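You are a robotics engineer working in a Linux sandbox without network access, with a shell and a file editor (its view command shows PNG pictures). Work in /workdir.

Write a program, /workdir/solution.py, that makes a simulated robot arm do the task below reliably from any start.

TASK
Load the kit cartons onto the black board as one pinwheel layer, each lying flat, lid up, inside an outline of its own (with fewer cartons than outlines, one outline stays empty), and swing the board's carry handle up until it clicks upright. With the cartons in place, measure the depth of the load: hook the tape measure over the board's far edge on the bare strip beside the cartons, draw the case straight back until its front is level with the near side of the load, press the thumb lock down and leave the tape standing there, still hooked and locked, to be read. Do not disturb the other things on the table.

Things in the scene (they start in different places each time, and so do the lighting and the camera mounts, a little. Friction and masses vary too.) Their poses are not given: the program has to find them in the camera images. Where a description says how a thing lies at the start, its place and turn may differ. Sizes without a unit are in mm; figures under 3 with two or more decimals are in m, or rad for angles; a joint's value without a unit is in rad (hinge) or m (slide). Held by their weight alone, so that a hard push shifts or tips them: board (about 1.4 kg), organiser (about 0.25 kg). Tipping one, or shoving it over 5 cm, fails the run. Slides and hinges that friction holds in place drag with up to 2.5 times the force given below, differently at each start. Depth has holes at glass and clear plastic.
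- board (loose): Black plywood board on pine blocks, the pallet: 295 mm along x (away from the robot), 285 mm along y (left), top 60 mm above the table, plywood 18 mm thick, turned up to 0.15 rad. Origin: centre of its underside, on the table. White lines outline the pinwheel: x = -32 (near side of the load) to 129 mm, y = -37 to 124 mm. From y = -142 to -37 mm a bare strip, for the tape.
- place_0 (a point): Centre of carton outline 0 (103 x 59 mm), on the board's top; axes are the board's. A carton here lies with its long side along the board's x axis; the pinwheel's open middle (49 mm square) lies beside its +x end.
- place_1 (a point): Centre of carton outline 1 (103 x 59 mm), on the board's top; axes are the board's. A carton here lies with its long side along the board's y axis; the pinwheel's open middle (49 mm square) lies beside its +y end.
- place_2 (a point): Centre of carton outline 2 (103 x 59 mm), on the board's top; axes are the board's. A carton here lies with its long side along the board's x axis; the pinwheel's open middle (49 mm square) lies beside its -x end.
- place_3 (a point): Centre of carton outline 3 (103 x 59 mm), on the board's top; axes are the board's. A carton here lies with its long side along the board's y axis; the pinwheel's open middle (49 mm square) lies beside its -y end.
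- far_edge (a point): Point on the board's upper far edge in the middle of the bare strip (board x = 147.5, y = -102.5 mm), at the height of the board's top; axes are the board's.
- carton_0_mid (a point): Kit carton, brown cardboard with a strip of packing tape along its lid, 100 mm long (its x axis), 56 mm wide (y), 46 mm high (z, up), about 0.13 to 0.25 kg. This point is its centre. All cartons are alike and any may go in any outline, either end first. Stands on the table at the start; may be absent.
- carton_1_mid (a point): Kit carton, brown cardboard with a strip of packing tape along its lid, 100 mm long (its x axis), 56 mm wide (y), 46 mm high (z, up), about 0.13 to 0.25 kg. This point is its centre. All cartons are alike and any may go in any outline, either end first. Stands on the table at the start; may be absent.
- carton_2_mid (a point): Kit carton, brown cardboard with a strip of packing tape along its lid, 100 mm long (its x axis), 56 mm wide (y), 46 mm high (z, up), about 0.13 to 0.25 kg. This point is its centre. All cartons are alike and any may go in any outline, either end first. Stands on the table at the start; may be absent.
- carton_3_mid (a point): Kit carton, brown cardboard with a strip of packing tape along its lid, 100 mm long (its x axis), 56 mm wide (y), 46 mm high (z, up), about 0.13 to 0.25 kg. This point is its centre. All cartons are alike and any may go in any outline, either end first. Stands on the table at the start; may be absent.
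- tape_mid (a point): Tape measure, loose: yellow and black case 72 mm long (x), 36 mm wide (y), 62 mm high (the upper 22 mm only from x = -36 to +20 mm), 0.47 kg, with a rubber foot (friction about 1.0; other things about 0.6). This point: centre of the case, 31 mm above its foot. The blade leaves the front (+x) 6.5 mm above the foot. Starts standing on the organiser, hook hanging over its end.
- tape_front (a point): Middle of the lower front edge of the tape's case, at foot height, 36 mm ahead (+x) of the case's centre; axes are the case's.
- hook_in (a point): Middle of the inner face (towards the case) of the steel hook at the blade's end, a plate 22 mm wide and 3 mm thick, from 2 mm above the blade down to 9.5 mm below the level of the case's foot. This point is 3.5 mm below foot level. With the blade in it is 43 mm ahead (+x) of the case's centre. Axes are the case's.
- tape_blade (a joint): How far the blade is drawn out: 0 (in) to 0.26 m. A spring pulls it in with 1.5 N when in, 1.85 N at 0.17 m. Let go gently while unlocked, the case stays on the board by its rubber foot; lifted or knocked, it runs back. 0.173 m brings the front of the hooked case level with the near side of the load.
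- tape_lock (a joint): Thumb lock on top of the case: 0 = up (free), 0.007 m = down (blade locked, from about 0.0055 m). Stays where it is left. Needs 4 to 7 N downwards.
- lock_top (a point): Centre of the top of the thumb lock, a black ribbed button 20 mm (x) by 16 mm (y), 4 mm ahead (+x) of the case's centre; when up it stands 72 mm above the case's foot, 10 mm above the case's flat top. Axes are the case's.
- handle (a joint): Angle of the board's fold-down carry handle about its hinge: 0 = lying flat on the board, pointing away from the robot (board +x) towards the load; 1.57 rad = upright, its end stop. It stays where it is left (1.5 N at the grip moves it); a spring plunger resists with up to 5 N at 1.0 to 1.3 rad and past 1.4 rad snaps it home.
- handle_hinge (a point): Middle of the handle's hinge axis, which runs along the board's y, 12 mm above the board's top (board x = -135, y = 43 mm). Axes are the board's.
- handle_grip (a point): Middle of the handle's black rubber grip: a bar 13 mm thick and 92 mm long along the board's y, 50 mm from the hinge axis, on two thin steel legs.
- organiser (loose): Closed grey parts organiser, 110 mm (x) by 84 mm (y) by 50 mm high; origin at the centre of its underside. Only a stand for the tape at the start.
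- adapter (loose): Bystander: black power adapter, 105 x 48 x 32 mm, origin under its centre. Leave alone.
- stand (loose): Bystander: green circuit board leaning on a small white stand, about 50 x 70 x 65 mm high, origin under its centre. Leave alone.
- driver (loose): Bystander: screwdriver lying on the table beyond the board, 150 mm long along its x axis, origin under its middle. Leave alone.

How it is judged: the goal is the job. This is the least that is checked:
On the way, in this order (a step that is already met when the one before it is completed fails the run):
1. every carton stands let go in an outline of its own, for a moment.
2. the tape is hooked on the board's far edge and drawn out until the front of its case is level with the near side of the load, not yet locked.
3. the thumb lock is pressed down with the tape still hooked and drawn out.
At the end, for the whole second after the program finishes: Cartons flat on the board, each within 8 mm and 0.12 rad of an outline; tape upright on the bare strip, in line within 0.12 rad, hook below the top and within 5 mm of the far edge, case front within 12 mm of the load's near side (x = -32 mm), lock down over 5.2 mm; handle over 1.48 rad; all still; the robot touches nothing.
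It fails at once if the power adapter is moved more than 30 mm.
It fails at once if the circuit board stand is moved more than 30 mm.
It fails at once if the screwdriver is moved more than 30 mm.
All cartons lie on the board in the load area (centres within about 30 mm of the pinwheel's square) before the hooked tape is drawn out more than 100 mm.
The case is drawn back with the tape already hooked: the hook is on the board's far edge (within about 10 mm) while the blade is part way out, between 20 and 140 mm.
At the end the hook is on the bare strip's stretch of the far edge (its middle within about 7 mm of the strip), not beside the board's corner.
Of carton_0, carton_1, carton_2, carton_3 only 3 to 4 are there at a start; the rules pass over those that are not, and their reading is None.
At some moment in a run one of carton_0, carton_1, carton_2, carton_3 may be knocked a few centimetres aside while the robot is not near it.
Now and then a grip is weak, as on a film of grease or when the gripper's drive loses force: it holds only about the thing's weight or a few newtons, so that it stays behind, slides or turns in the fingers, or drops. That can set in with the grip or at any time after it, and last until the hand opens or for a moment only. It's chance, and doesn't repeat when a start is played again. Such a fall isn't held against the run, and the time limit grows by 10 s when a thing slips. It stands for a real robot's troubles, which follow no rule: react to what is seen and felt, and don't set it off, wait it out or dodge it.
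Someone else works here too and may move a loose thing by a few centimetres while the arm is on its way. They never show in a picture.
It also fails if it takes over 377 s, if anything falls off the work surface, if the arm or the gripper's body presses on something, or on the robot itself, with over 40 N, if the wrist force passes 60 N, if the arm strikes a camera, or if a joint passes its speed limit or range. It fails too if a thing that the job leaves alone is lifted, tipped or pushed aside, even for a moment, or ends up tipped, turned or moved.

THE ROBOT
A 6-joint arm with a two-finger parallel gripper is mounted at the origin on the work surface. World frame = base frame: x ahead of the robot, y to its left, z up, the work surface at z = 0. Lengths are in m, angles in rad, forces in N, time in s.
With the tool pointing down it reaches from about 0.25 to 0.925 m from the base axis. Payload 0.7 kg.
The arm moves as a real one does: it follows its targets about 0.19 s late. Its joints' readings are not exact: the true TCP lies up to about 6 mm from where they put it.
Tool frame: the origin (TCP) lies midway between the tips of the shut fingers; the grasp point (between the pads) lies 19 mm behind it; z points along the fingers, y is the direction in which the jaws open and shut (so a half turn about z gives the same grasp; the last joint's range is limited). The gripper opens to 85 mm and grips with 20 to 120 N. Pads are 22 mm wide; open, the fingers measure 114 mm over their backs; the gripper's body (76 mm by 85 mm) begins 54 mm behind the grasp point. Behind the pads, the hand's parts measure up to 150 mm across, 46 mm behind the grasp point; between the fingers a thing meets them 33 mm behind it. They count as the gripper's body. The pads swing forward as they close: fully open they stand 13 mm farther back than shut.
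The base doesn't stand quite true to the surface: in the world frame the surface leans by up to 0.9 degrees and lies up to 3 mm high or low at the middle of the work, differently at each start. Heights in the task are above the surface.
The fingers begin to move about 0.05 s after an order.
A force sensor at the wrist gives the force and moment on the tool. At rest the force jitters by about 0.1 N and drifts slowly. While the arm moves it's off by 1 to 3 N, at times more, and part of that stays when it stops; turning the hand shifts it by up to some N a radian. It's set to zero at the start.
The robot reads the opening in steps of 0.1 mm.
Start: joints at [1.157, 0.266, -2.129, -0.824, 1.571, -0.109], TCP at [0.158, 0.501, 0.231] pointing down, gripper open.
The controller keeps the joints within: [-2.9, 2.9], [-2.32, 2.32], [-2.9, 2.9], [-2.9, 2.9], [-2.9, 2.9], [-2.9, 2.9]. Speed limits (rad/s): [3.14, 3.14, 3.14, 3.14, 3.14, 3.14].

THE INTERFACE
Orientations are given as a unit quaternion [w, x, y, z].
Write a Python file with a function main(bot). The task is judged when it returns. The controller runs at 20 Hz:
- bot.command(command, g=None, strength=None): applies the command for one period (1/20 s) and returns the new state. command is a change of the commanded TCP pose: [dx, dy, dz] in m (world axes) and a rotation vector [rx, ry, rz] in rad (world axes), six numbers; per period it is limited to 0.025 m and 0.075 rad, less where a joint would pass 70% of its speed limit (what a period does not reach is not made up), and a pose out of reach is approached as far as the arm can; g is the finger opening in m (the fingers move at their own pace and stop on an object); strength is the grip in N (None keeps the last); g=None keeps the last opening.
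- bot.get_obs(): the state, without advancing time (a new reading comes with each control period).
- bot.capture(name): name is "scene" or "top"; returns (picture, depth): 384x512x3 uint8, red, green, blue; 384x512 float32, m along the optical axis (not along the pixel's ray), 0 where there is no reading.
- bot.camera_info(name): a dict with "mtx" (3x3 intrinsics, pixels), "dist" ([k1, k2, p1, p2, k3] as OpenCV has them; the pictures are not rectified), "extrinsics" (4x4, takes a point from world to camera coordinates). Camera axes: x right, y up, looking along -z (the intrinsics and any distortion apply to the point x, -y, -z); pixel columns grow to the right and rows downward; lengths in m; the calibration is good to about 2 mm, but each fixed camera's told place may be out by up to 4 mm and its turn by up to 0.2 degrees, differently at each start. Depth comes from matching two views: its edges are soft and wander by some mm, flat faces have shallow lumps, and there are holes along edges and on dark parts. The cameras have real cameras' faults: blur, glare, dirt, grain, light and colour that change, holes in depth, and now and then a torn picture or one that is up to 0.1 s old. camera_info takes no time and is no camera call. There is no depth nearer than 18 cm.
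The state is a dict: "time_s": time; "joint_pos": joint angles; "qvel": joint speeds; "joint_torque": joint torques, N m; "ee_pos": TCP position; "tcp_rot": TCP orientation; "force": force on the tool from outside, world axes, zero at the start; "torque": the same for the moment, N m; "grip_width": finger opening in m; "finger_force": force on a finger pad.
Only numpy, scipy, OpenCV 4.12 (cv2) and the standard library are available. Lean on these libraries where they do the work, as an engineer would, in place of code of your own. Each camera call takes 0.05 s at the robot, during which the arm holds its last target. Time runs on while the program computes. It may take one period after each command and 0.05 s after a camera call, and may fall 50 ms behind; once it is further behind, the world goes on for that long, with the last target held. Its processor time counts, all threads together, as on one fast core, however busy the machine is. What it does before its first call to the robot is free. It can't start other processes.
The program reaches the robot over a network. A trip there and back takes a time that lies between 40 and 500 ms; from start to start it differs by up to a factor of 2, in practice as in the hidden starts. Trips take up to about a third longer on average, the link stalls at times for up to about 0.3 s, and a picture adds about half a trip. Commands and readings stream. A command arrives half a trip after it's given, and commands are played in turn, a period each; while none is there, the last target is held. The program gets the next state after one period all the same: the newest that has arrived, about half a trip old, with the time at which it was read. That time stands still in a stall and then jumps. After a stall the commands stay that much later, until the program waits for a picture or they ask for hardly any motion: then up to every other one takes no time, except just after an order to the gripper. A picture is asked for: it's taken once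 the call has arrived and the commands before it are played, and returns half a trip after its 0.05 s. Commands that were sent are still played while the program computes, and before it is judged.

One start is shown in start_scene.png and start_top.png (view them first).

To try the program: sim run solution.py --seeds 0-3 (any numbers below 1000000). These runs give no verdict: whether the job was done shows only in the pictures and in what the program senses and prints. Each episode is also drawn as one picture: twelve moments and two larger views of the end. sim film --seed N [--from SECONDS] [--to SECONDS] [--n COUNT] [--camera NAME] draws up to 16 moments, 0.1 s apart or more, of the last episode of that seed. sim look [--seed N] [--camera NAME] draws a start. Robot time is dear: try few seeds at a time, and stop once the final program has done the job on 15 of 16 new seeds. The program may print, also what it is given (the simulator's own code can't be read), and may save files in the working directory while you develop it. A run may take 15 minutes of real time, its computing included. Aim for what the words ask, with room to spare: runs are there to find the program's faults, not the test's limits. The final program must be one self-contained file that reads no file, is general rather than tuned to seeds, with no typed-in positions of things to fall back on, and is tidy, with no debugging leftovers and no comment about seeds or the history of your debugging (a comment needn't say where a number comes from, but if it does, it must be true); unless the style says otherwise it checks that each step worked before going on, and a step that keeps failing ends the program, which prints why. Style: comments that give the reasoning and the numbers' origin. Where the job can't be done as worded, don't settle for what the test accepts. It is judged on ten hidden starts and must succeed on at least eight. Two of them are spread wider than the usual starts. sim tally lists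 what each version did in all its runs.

View /workdir/start_scene.png

View /workdir/start_top.png

```bash
cd /workdir; ls -la; sim --help; sim run --help; sim film --help; sim look --help; nproc; python3 -c "import matplotlib; print(1)"
```

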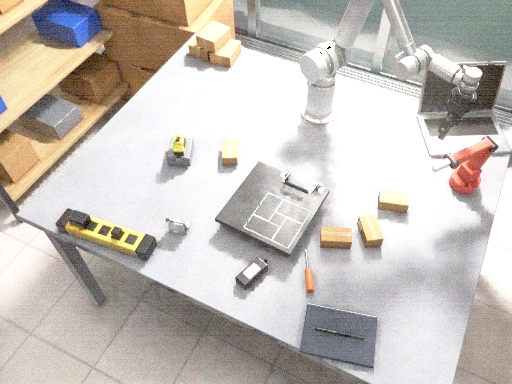

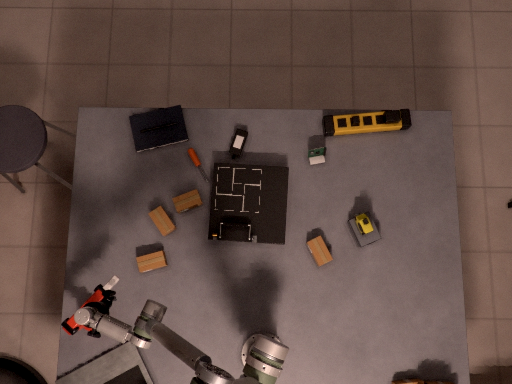

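```text
total 648
drwxr-xr-x  3 agent agent   4096 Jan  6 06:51 .
drwxr-xr-x 23 root  root    4096 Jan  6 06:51 ..
drwxr-xr-x  2 agent agent   4096 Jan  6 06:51 pics
-rw-r--r--  1 agent agent 358366 Jan  1  1970 start_scene.png
-rw-r--r--  1 agent agent 288312 Jan  1  1970 start_top.png
usage: sim [-h] {run,look,film,tally} ...

positional arguments:
  {run,look,film,tally}

options:
  -h, --help            show this help message and exit
usage: sim run [-h] [--seeds SEEDS] [--film] program

positional arguments:
  program

options:
  -h, --help     show this help message and exit
  --seeds SEEDS
  --film
usage: sim film [-h] [--seed SEED] [--from START] [--to STOP] [--n N]
                [--camera CAMERA]

options:
  -h, --help       show this help message and exit
  --seed SEED
  --from START
  --to STOP
  --n N
  --camera CAMERA
usage: sim look [-h] [--seed SEED] [--camera CAMERA]

options:
  -h, --help       show this help message and exit
  --seed SEED
  --camera CAMERA
4
Traceback (most recent call last):
  File "<string>", line 1, in <module>
    import matplotlib; print(1)
    ^^^^^^^^^^^^^^^^^
ModuleNotFoundError: No module named 'matplotlib'
```

```bash
cd /workdir; mkdir -p data; cat > probe.py <<'E'
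import numpy as np, pickle, time, os
def main(bot):
    o=bot.get_obs(); print(o)
    d={'obs':o,'info':{c:bot.camera_info(c) for c in('top','scene')}}
    print(d['info'])
    for c in('top','scene'):
        d[c]=[]
        for i in range(5):
            d[c].append(bot.capture(c)); print(bot.get_obs()['time_s'])
    n=len(os.listdir('data'))
    pickle.dump(d,open('data/p%d_%d.pkl'%(n,os.getpid()),'wb'))
E
sim run probe.py --seeds 0; ls data pics
```

```text
seed 0: ran (3.95 s)
  peaks (forces smoothed over 0.04 s; joint_speed as a share of its limit): {'wrist_N': 0.02, 'joint_speed': 0.0}
  printed:
    {'time_s': 0.0, 'joint_pos': array([ 1.15689112,  0.26620463, -2.12904627, -0.82313391,  1.57080061,
           -0.10912559]), 'qvel': array([ 0.00177954, -0.00092067, -0.00409877, -0.00084737, -0.00284782,
           -0.00028117]), 'joint_torque': array([-3.00203236e-02, -2.17134176e+01,  9.08977619e+00, -2.50784927e+00,
           -2.33206783e-03,  2.10840674e-03]), 'ee_pos': array([0.1574332 , 0.50051246, 0.23079956]), 'tcp_rot': array([ 3.28475633e-04,  8.06251326e-01,  5.91572788e-01, -5.72841679e-04]), 'force': array([0., 0., 0.]), 'torque': array([-3.51079926e-05, -4.93980672e-04,  2.98814046e-04]), 'finger_force': 0.0, 'grip_width': 0.085359}
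    {'top': {'mtx': array([[484.64,   0.  , 251.66],
           [  0.  , 484.64, 201.02],
           [  0.  ,   0.  ,   1.  ]]), 'dist': array([0.0078, 0.    , 0.    , 0.    , 0.    ]), 'extrinsics': array([[-0.01778208, -0.99978803, -0.01037759,  0.02594755],
           [ 0.97864796, -0.01952993,  0.20461365, -0.58442958],
           [-0.20477295, -0.00651755,  0.9787878 , -1.7580696 ],
           [ 0.        ,  0.        ,  0.        ,  1.        ]])}, 'scene': {'mtx': array([[483.6 ,   0.  , 265.66],
           [  0.  , 483.6 , 191.1 ],
           [  0.  ,   0.  ,   1.  ]]), 'dist': array([0.0327, 0.    , 0.    , 0.    , 0.    ]), 'extrinsics': array([[-0.48051665,  0.87688332,  0.01339393,  0.2407475 ],
           [-0.70921756, -0.39753185,  0.58221893,  0.35794606],
           [ 0.51586258,  0.27026668,  0.81292172, -2.01064986],
           [ 0.        ,  0.        ,  0.        ,  1.        ]])}}
    0.1917
    0.4667
    0.7333
    1.0
    1.2667
    1.525
    1.7917
    2.0583
    2.3167
    2.5833
1 run
data:
p0_865.pkl

pics:
```

```bash
cd /workdir; sim run probe.py --seeds 1-7 | grep -E "seed|mtx"; ls -la data pics; sim tally
cat > v.py <<'E'
import pickle,glob,cv2,numpy as np,sys
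for f in sorted(glob.glob('data/p*.pkl')):
    d=pickle.load(open(f,'rb')); n=f.split('/')[1].split('_')[0]
    a=np.hstack([d['top'][0][0],d['scene'][0][0]])
    cv2.imwrite(f'data/{n}.png',a[...,::-1])
ims=[cv2.imread(f'data/p{i}.png') for i in range(8)]
cv2.imwrite('data/all.png',np.vstack([np.hstack(ims[2*i:2*i+2]) for i in range(4)]))
E
python3 v.py
```

View /workdir/data/all.png

```text
seed 1: ran (3.32 s)
    {'top': {'mtx': array([[484.64,   0.  , 251.66],
             1.00000000e+00]])}, 'scene': {'mtx': array([[483.6 ,   0.  , 265.66],
seed 2: ran (3.53 s)
    {'top': {'mtx': array([[484.64,   0.  , 251.66],
           [ 0.        ,  0.        ,  0.        ,  1.        ]])}, 'scene': {'mtx': array([[483.6 ,   0.  , 265.66],
seed 3: ran (3.38 s)
    {'top': {'mtx': array([[484.64,   0.  , 251.66],
           [ 0.        ,  0.        ,  0.        ,  1.        ]])}, 'scene': {'mtx': array([[483.6 ,   0.  , 265.66],
seed 4: ran (3.49 s)
    {'top': {'mtx': array([[484.64,   0.  , 251.66],
           [ 0.        ,  0.        ,  0.        ,  1.        ]])}, 'scene': {'mtx': array([[483.6 ,   0.  , 265.66],
seed 5: ran (3.86 s)
    {'top': {'mtx': array([[484.64,   0.  , 251.66],
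             1.00000000e+00]])}, 'scene': {'mtx': array([[483.6 ,   0.  , 265.66],
seed 6: ran (3.88 s)
    {'top': {'mtx': array([[484.64,   0.  , 251.66],
             1.00000000e+00]])}, 'scene': {'mtx': array([[483.6 ,   0.  , 265.66],
seed 7: ran (3.85 s)
    {'top': {'mtx': array([[484.64,   0.  , 251.66],
           [ 0.        ,  0.        ,  0.        ,  1.        ]])}, 'scene': {'mtx': array([[483.6 ,   0.  , 265.66],
data:
total 107560
drwxr-xr-x 2 agent agent     4096 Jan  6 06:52 .
drwxr-xr-x 4 agent agent     4096 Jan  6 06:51 ..
-rw-r--r-- 1 agent agent 13765059 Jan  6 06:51 p0_865.pkl
-rw-r--r-- 1 agent agent 13765059 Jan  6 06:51 p1_1373.pkl
-rw-r--r-- 1 agent agent 13765059 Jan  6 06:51 p2_1375.pkl
-rw-r--r-- 1 agent agent 13765059 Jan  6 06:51 p3_1371.pkl
-rw-r--r-- 1 agent agent 13765059 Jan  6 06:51 p4_1376.pkl
-rw-r--r-- 1 agent agent 13765059 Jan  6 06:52 p5_3281.pkl
-rw-r--r-- 1 agent agent 13765059 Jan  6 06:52 p6_3311.pkl
-rw-r--r-- 1 agent agent 13765059 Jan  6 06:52 p7_3314.pkl

pics:
total 8
drwxr-xr-x 2 agent agent 4096 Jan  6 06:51 .
drwxr-xr-x 4 agent agent 4096 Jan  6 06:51 ..
version 1, probe.py: 8 runs, on seeds 0-7; peak wrist force 0 N, highest fall 0 mm, largest shift of a thing to be left alone 0 mm
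The program as it stands hasn't run.
```

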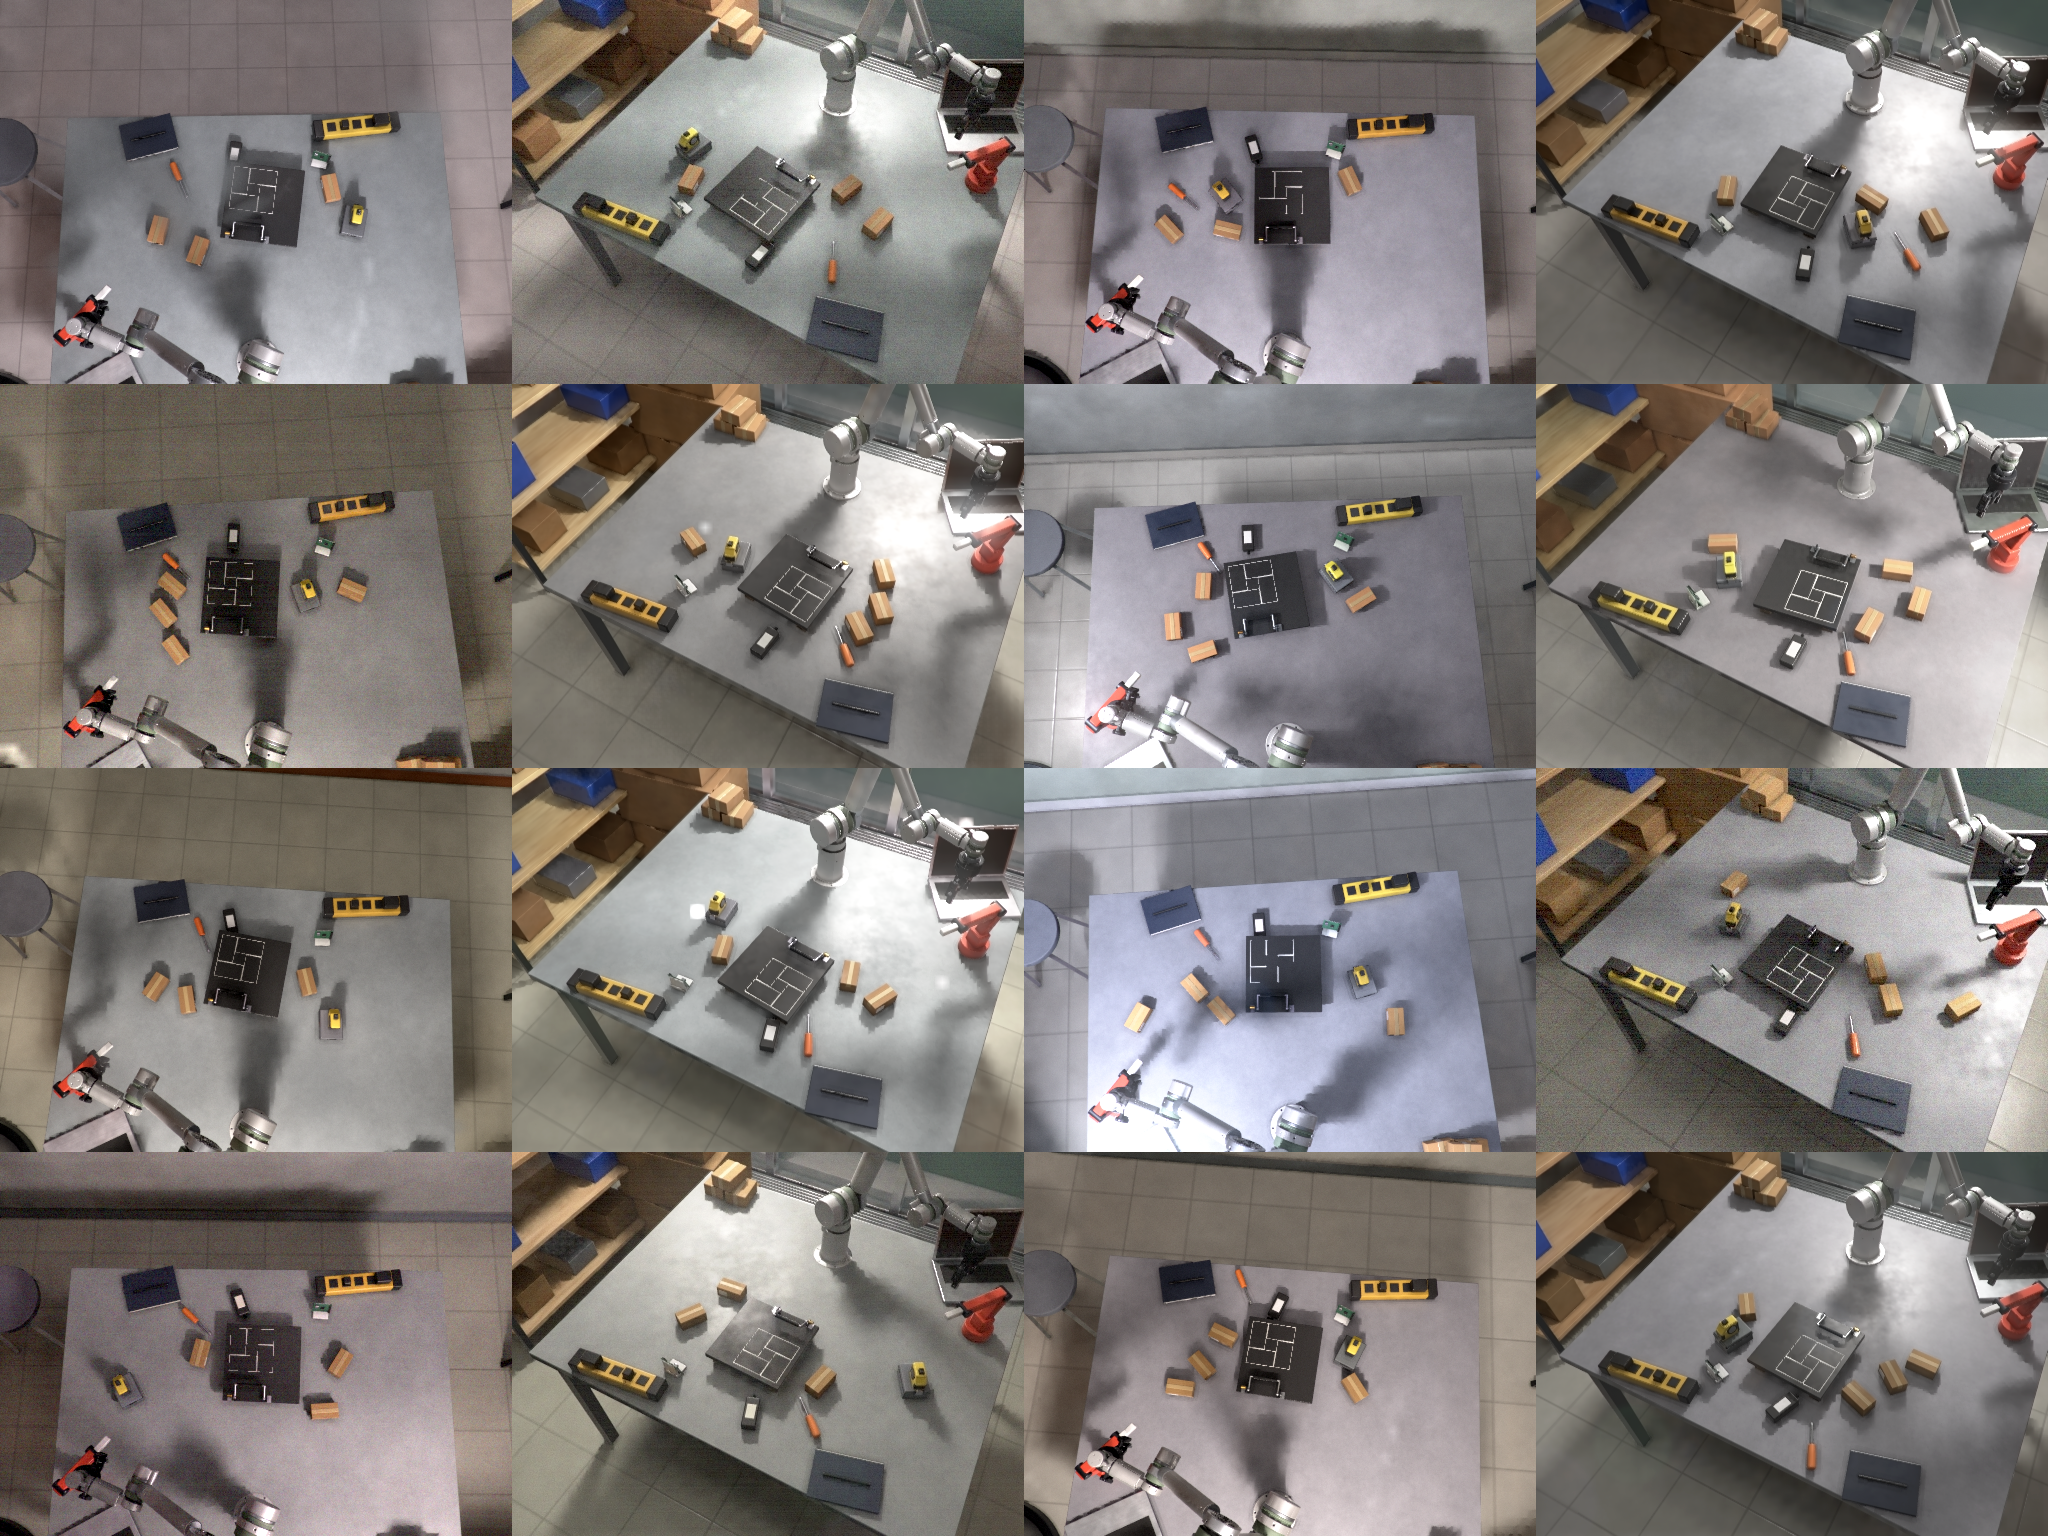

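```bash
cd /workdir; cat > lib0.py <<'E'
import pickle,glob,cv2,numpy as np
def load(i): return pickle.load(open(glob.glob(f'data/p{i}_*.pkl')[0],'rb'))
def cloud(info,dep):
    v,u=np.mgrid[:384,:512]
    n=cv2.undistortPoints(np.stack([u,v],-1).reshape(-1,1,2).astype(float),info['mtx'],info['dist']).reshape(384,512,2)
    pc=np.stack([n[...,0]*dep,-n[...,1]*dep,-dep],-1)
    T=np.linalg.inv(info['extrinsics'])
    return pc@T[:3,:3].T+T[:3,3]
def proj(info,P):
    E=info['extrinsics']; q=(P@E[:3,:3].T+E[:3,3])*[1,-1,-1]
    x=q[...,:2]/q[...,2:]; r2=(x**2).sum(-1,keepdims=True); x=x*(1+info['dist'][0]*r2)
    K=info['mtx']; return x*[K[0,0],K[1,1]]+[K[0,2],K[1,2]]
E
cat > v2.py <<'E'
from lib0 import *
import sys
d=load(int(sys.argv[1]))
rows=[]
for c,box in(('top',(110,290,120,400)),('scene',(110,290,140,420))):
    im=np.mean([x[0] for x in d[c]],0).astype(np.uint8)
    D=np.array([x[1] for x in d[c]]); 
    P=cloud(d['info'][c],D[0]); z=P[...,2]
    Dm=np.where(D>0,D,np.nan); print(c,'temporal sd',np.nanmedian(np.nanstd(Dm,0)[box[0]:box[1],box[2]:box[3]]), np.linalg.inv(d['info'][c]['extrinsics'])[:3,3])
    h=cv2.applyColorMap(np.clip((z+.02)/.14*255,0,255).astype(np.uint8),cv2.COLORMAP_TURBO); h[D[0]==0]=0
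    cr=lambda a:cv2.resize(a[box[0]:box[1],box[2]:box[3]],None,fx=3.6,fy=3.6,interpolation=cv2.INTER_NEAREST)
    rows.append(np.hstack([cr(im[...,::-1]),cr(h)]))
cv2.imwrite('data/v.png',np.vstack(rows))
E
python3 v2.py 0
```

View /workdir/data/v.png

```text
top temporal sd 0.0041358913 [0.21240712 0.00306988 1.84062863]
scene temporal sd 0.004407952 [1.40676383 0.47459915 1.42287342]
numpy/lib/_nanfunctions_impl.py:2015: RuntimeWarning: Degrees of freedom <= 0 for slice.
  var = nanvar(a, axis=axis, dtype=dtype, out=out, ddof=ddof,
```

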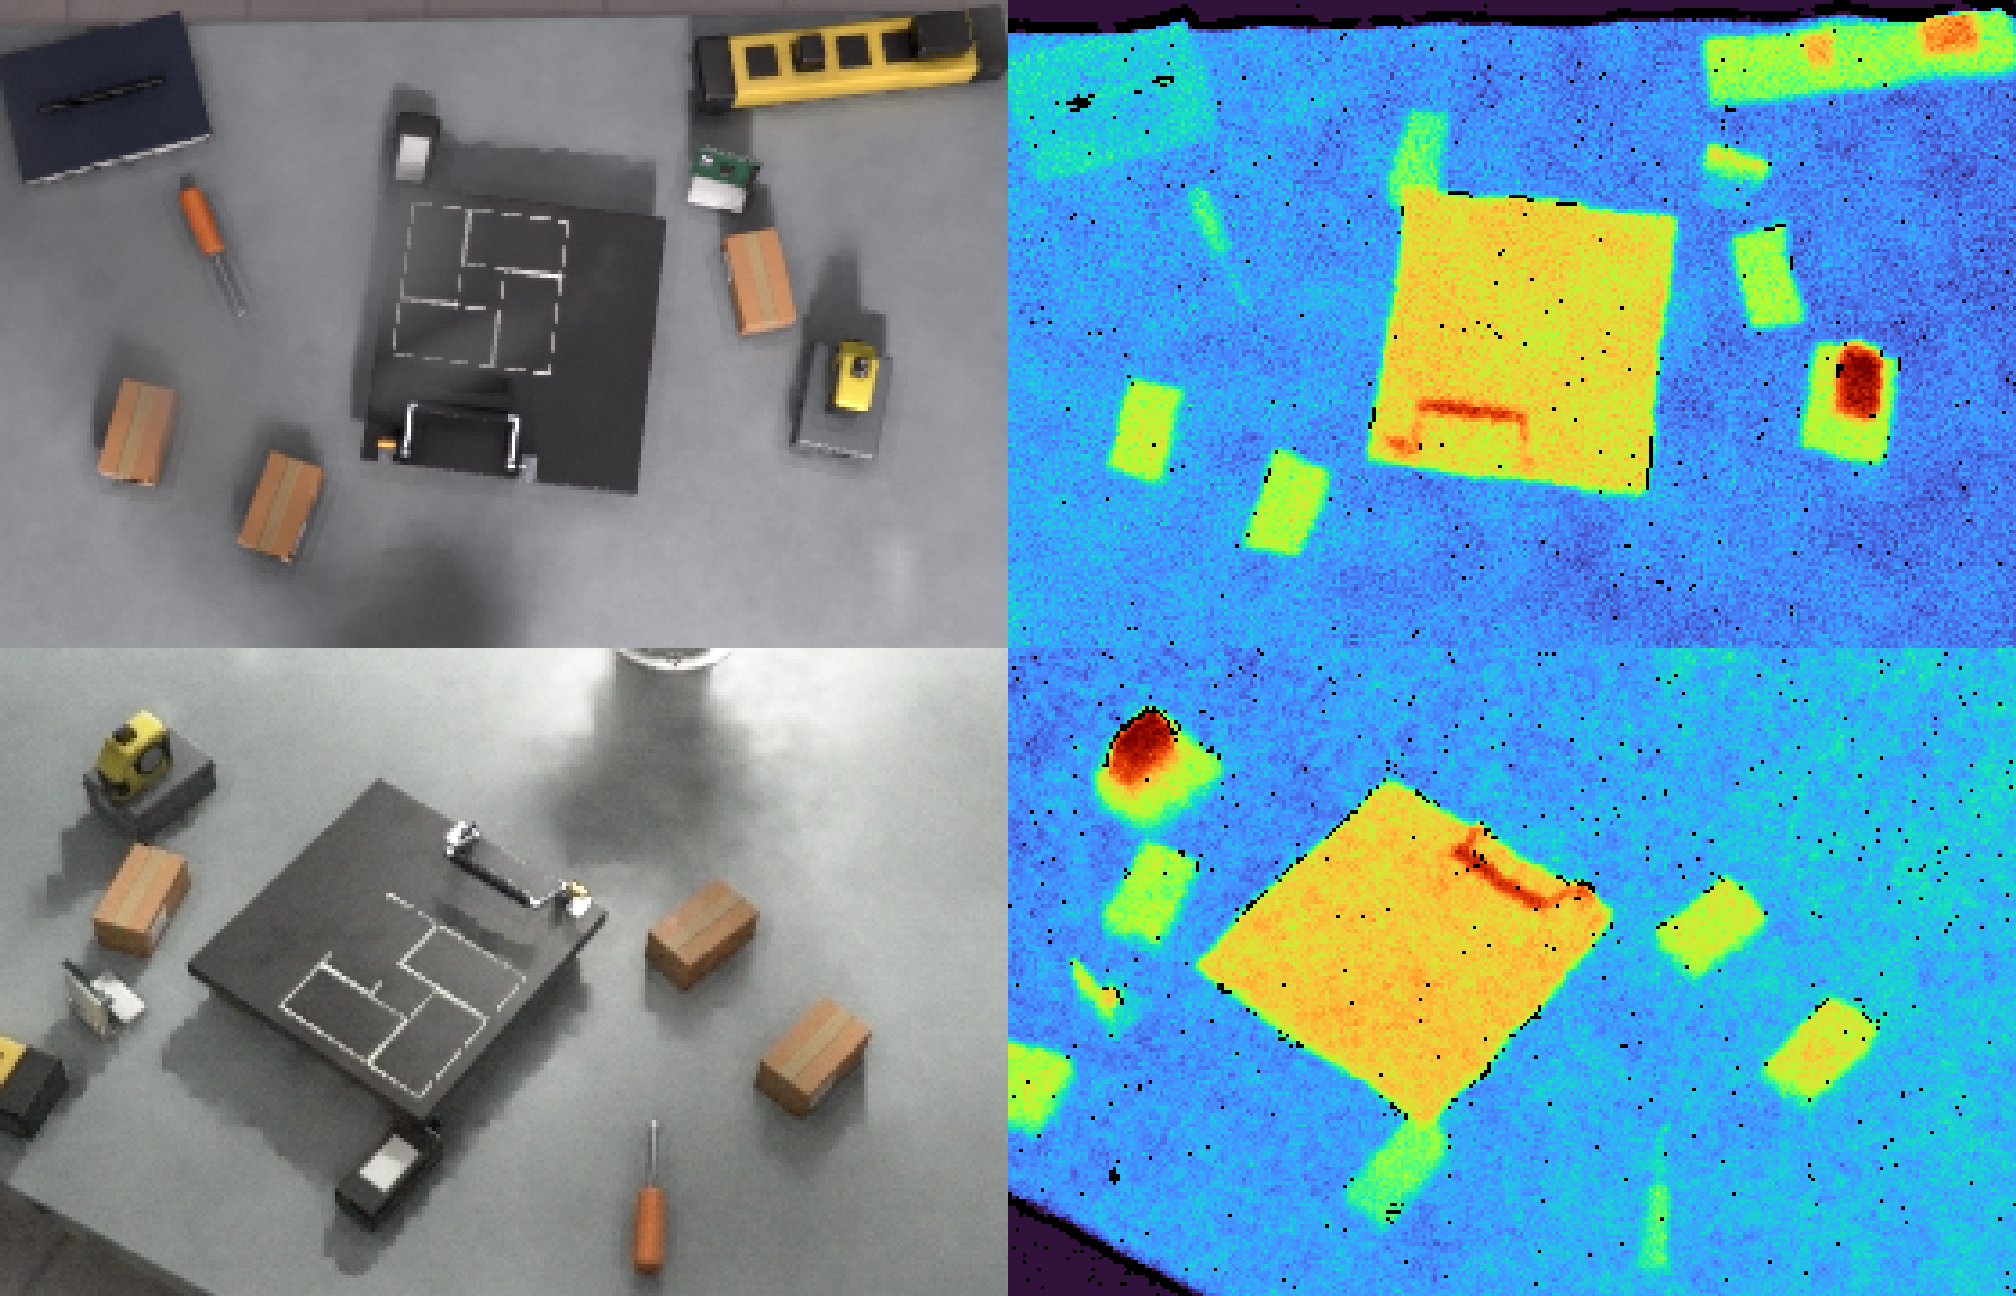

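```bash
cd /workdir; sim look --seed 1; sim look --seed 1 --camera foo; ls pics; cat > v3.py <<'E'
from lib0 import *
rows=[]
for c in('top','scene'):
  row=[]
  for i in range(8):
    d=load(i); im=np.mean([x[0] for x in d['top']],0); D=np.median([x[1] for x in d['top']],0)
    P=cloud(d['info']['top'],D); m=(P[...,2]>.1)&(P[...,2]<.135)&(P[...,0]>.35)&(P[...,0]<.8)&(abs(P[...,1])<.6)
    p=np.median(P[m],0); print(p)
    u,v=proj(d['info'][c],p).astype(int)
    im=np.mean([x[0] for x in d[c]],0).astype(np.uint8)
    row.append(cv2.resize(im[v-20:v+28,u-24:u+24,::-1],None,fx=10,fy=10,interpolation=cv2.INTER_NEAREST))
  rows+= [np.hstack(row[:4]),np.hstack(row[4:])]
cv2.imwrite('data/v.png',np.vstack(rows))
E
python3 v3.py
```

View /workdir/data/v.png

```text
picture: /workdir/pics/look_1.png
look_1.png
[ 0.51008134 -0.36010963  0.11167764]
[0.59059813 0.24356245 0.11027532]
[ 0.54739583 -0.1919596   0.11457931]
[ 0.62137796 -0.19014499  0.11388565]
[ 0.40921098 -0.27770219  0.11378923]
[ 0.51361731 -0.29172555  0.11134011]
[0.4590463  0.48001885 0.11450817]
[ 0.61908718 -0.24256347  0.11355773]
[ 0.51008134 -0.36010963  0.11167764]
[0.59059813 0.24356245 0.11027532]
[ 0.54739583 -0.1919596   0.11457931]
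[ 0.62137796 -0.19014499  0.11388565]
[ 0.40921098 -0.27770219  0.11378923]
[ 0.51361731 -0.29172555  0.11134011]
[0.4590463  0.48001885 0.11450817]
[ 0.61908718 -0.24256347  0.11355773]
refused: cameras: scene, top
```

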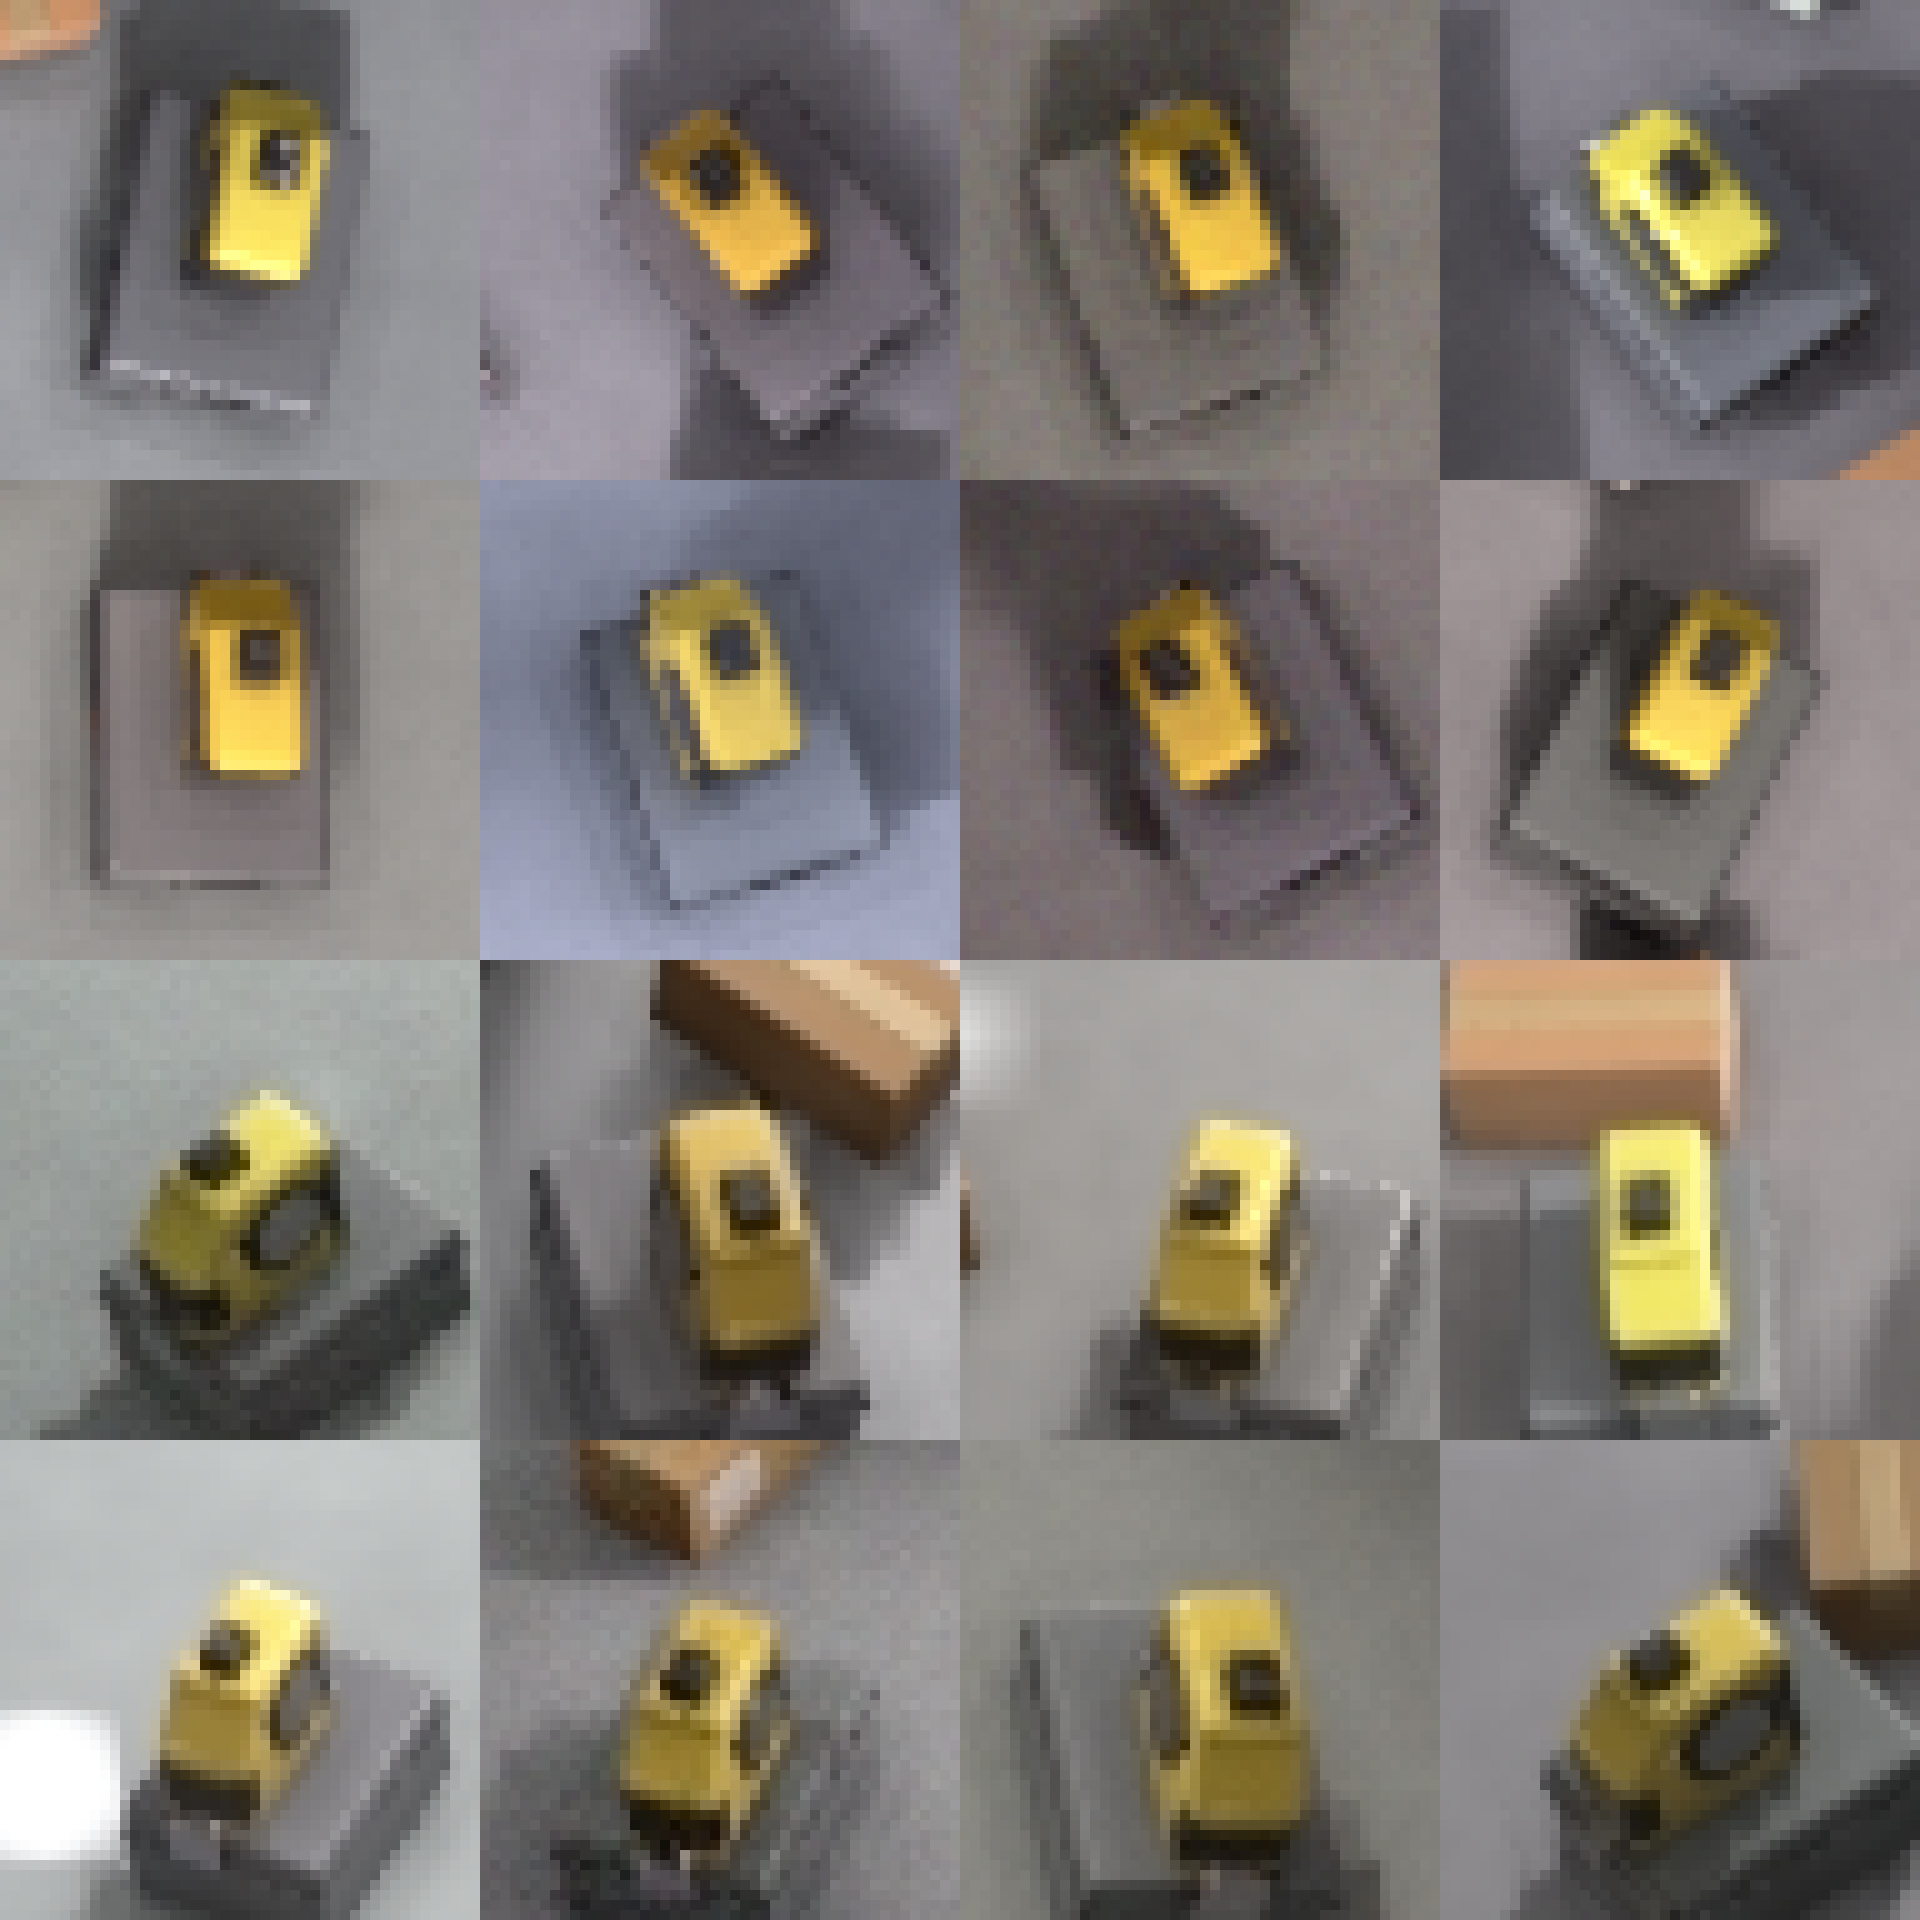

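```bash
cd /workdir; cat > v4.py <<'E'
from lib0 import *
import warnings; warnings.simplefilter('ignore')
rows=[]
for i in range(8):
  d=load(i); row=[]
  for c in('top','scene'):
    D=np.array([x[1] for x in d[c]]); D=np.nanmean(np.where(D>0,D,np.nan),0)
    P=cloud(d['info'][c],D); m=(abs(P[...,2])<.03)&(P[...,0]>.2)&(P[...,0]<.85)&(abs(P[...,1])<.6)
    A=np.stack([P[...,0]-.55,P[...,1],np.ones_like(D)],-1); k=m
    for t in(.015,.008,.006,.006):
        w=np.linalg.lstsq(A[k],P[k][:,2],rcond=None)[0]; h=P[...,2]-A@w; k=m&(abs(h)<t)
    b=(abs(h-.06)<.008)&(abs(P[...,0]-.57)<.17)&(abs(P[...,1])<.2)
    print(i,c,(w*1000).round(1),h[k].std().round(4),np.median(h[b]).round(4),P[b].mean(0).round(4))
    im=cv2.applyColorMap(np.clip(np.nan_to_num(h+.01)/.02*255,0,255).astype(np.uint8),cv2.COLORMAP_TURBO); row.append(im)
  rows.append(np.hstack(row))
cv2.imwrite('data/v.png',np.vstack([np.hstack(rows[:2]),np.hstack(rows[2:4])]))
E
python3 v4.py
cat > probe2.py <<'E'
import numpy as np, pickle, time, os
from scipy.spatial.transform import Rotation as R
def main(bot):
    o=bot.get_obs(); log=[]; pics=[]
    S={'p':o['ee_pos'].copy(),'r':R.from_quat(o['tcp_rot'],scalar_first=True)}
    def step(p,r,g=None):
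        o=bot.command(np.r_[p-S['p'],(r*S['r'].inv()).as_rotvec()],g=g); S['p']=p.copy();S['r']=r
        log.append((p.copy(),o)); return o
    def move(p,yaw,T,g=None):
        p0=S['p'];r0=S['r'];r1=R.from_euler('xz',[np.pi,yaw]);dv=(r1*r0.inv()).as_rotvec();n=int(T*20)
        for i in range(1,n+1):
            s=i/n;s=s*s*(3-2*s);step(p0+(np.array(p)-p0)*s,R.from_rotvec(dv*s)*r0,g)
        for i in range(25):o=step(S['p'],S['r'])
        print(p,'err',((o['ee_pos']-S['p'])*1000).round(2),(R.from_quat(o['tcp_rot'],scalar_first=True)*r1.inv()).as_rotvec().round(4),'F',o['force'].round(2),o['joint_pos'].round(2),o['time_s'])
        return o
    def pic(): pics.append([bot.capture(c) for c in('top','scene')])
    move([.23,.19,.22],.7,2);pic()
    move([.23,-.19,.22],-.7,2.5);pic()
    move([.36,-.1,.13],0,2);pic()
    move([.36,-.1,.13],1.57,2);pic()
    move([.58,-.1,.14],0,2);pic()
    o=move([.58,-.1,.078],0,1.5,g=0);pic();f0=o['force']
    for k in range(60):
        p=S['p']-[0,0,.0007]
        for i in range(10):o=step(p,S['r'])
        print((p[2]*1000).round(1),((o['ee_pos']-p)*1000).round(2),(o['force']-f0).round(2),o['grip_width'])
        if o['force'][2]-f0[2]>20:break
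    pic()
    move([.58,-.1,.14],0,1.5)
    pickle.dump((log,pics),open('data/q.pkl','wb'))
E
sim run probe2.py --seeds 0
```

View /workdir/data/v.png

```text
0 top [-0.5  9.6  5.9] 0.0025 0.06 [ 0.5762 -0.0306  0.0656]
0 scene [-3.9 10.4 10.2] 0.0024 0.0595 [ 0.5818 -0.0202  0.0692]
1 top [13.8  2.5 -0.6] 0.0026 0.0601 [ 0.5531 -0.0214  0.0595]
1 scene [16.2  3.4 -2.5] 0.0024 0.0603 [ 0.5669 -0.0118  0.0579]
2 top [ 6.4 10.5  3.2] 0.0026 0.0594 [0.5521 0.0518 0.0631]
2 scene [ 2.3 13.9 -5. ] 0.0024 0.06 [0.5601 0.0624 0.0558]
3 top [-13.4   3.9   5.2] 0.0026 0.0598 [0.5515 0.0611 0.0652]
3 scene [-11.9   1.1  -5.8] 0.0023 0.0595 [0.569  0.0594 0.0536]
4 top [-10.3  -2.6   2.3] 0.0026 0.0599 [0.5739 0.0447 0.0619]
4 scene [-11.3  -1.9   4.7] 0.0024 0.0598 [0.5893 0.0548 0.0639]
5 top [ 0.1 13.9  1.8] 0.0026 0.0598 [ 0.56   -0.0101  0.0614]
5 scene [-2.1 11.7  0.7] 0.0024 0.0594 [ 0.5748 -0.0067  0.06  ]
6 top [-10.8  -0.4   6.4] 0.0026 0.0602 [ 0.5553 -0.0293  0.0664]
6 scene [-9.8  1.9  1.5] 0.0024 0.0598 [ 0.5739 -0.022   0.061 ]
7 top [ 9.6 10.8  3.7] 0.0026 0.0596 [0.5614 0.0188 0.0636]
7 scene [ 5.2 12.5  2.5] 0.0023 0.0599 [0.572  0.0282 0.0627]
seed 0: ran (40.9 s)
  peaks (forces smoothed over 0.04 s; joint_speed as a share of its limit): {'wrist_N': 31.97, 'joint_speed': 0.39}
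  printed:
    [0.23, 0.19, 0.22] err [0.14 0.26 0.52] [ 0.0007 -0.0012 -0.    ] F [ 3.87 -1.85 -0.42] [ 0.5  -0.19 -2.67 -0.91  1.57 -0.2 ] 3.1833
    [0.23, -0.19, 0.22] err [0.14 0.31 0.5 ] [-0.0008 -0.001  -0.    ] F [  4.86 -11.76  -0.23] [-0.88 -0.19 -2.67 -0.91  1.57 -0.18] 7.4667
    [0.36, -0.1, 0.13] err [0.13 0.27 0.52] [-0.0001 -0.0014 -0.    ] F [ 6.15 -6.59  0.02] [-0.42  0.35 -2.66 -1.45  1.57 -0.42] 11.25
    [0.36, -0.1, 0.13] err [0.06 0.49 0.11] [0.0017 0.0008 0.0005] F [-2.63  0.02  0.01] [-0.42  0.35 -2.66 -1.44  1.57 -1.99] 15.0333
    [0.58, -0.1, 0.14] err [0.11 0.28 0.5 ] [-0.0001 -0.0013 -0.    ] F [ 6.27 -6.85  0.02] [-0.27  0.54 -2.05 -1.02  1.57 -0.27] 18.8167
    [0.58, -0.1, 0.078] err [0.13 0.29 0.51] [-0.0001 -0.0013  0.    ] F [ 6.22 -6.44  0.27] [-0.27  0.68 -2.08 -1.19  1.57 -0.27] 22.1
    77.3 [0.17 0.21 0.54] [-0.09 -0.37 -0.04] 0.0
    76.6 [-0.1   0.29  0.39] [ 0.05 -0.52 -0.28] 0.0
    75.9 [0.   0.25 0.45] [ 0.21 -0.45 -0.36] 0.0
    75.2 [0.09 0.24 0.5 ] [ 0.02 -0.   -0.31] 0.0
    74.5 [0.18 0.21 0.55] [ 0.03 -0.29 -0.45] 0.0
    73.8 [0.28 0.19 0.61] [ 0.01 -0.2  -0.24] 0.0
    73.1 [-0.02  0.33  0.43] [ 0.1  -0.43 -0.06] 0.0
    72.4 [0.06 0.3  0.48] [-0.15 -0.3   0.02] 0.0
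    71.7 [0.16 0.27 0.54] [ 0.13 -0.41 -0.28] 0.0
    71.0 [0.25 0.24 0.64] [ 0.01 -0.08 -0.28] 0.0
    70.3 [-0.07  0.34  0.42] [-0.06 -0.19 -0.27] 0.0
    69.6 [0.01 0.32 0.46] [ 0.3  -0.35 -0.28] 0.0
    68.9 [0.09 0.3  0.5 ] [ 0.32 -0.49 -0.17] 0.0
    68.2 [0.17 0.27 0.55] [ 0.04 -0.35 -0.51] 0.0
    67.5 [0.25 0.24 0.6 ] [ 0.03 -0.4  -0.19] 0.0
    66.8 [-0.06  0.35  0.59] [ 0.16 -0.38 -0.14] 0.0
    66.1 [0.01 0.3  0.48] [ 0.14 -0.18 -0.09] 0.0
    65.4 [0.09 0.29 0.54] [ 0.05 -0.36 -0.06] 0.0
    64.7 [0.16 0.27 0.57] [ 0.13 -0.19  0.11] 0.0
    64.0 [0.22 0.26 0.6 ] [ 0.16 -0.56 -0.2 ] 0.0
    63.3 [-0.08  0.34  0.43] [ 0.24 -0.1  -0.12] 0.0
    62.6 [-0.03  0.32  0.44] [ 0.12 -0.16 -0.24] 0.0
    61.9 [0.04 0.32 0.48] [-0.   -0.32 -0.14] 0.0
    61.2 [0.21 0.27 1.01] [-3.91  0.65  5.36] 0.0
    60.5 [0.35 0.23 1.66] [-8.68  1.7  12.53] 0.0
    59.8 [0.38 0.21 2.31] [-13.24   2.65  19.1 ] 0.0
    59.1 [0.42 0.2  2.98] [-17.7    3.5   25.83] 0.0
    [0.58, -0.1, 0.14] err [0.11 0.29 0.49] [-0.0001 -0.0013 -0.    ] F [ 6.28 -6.47 -0.2 ] [-0.27  0.54 -2.05 -1.02  1.57 -0.27] 39.45
seed 0 drawn, picture: /workdir/pics/film_9_0.png
1 run
```

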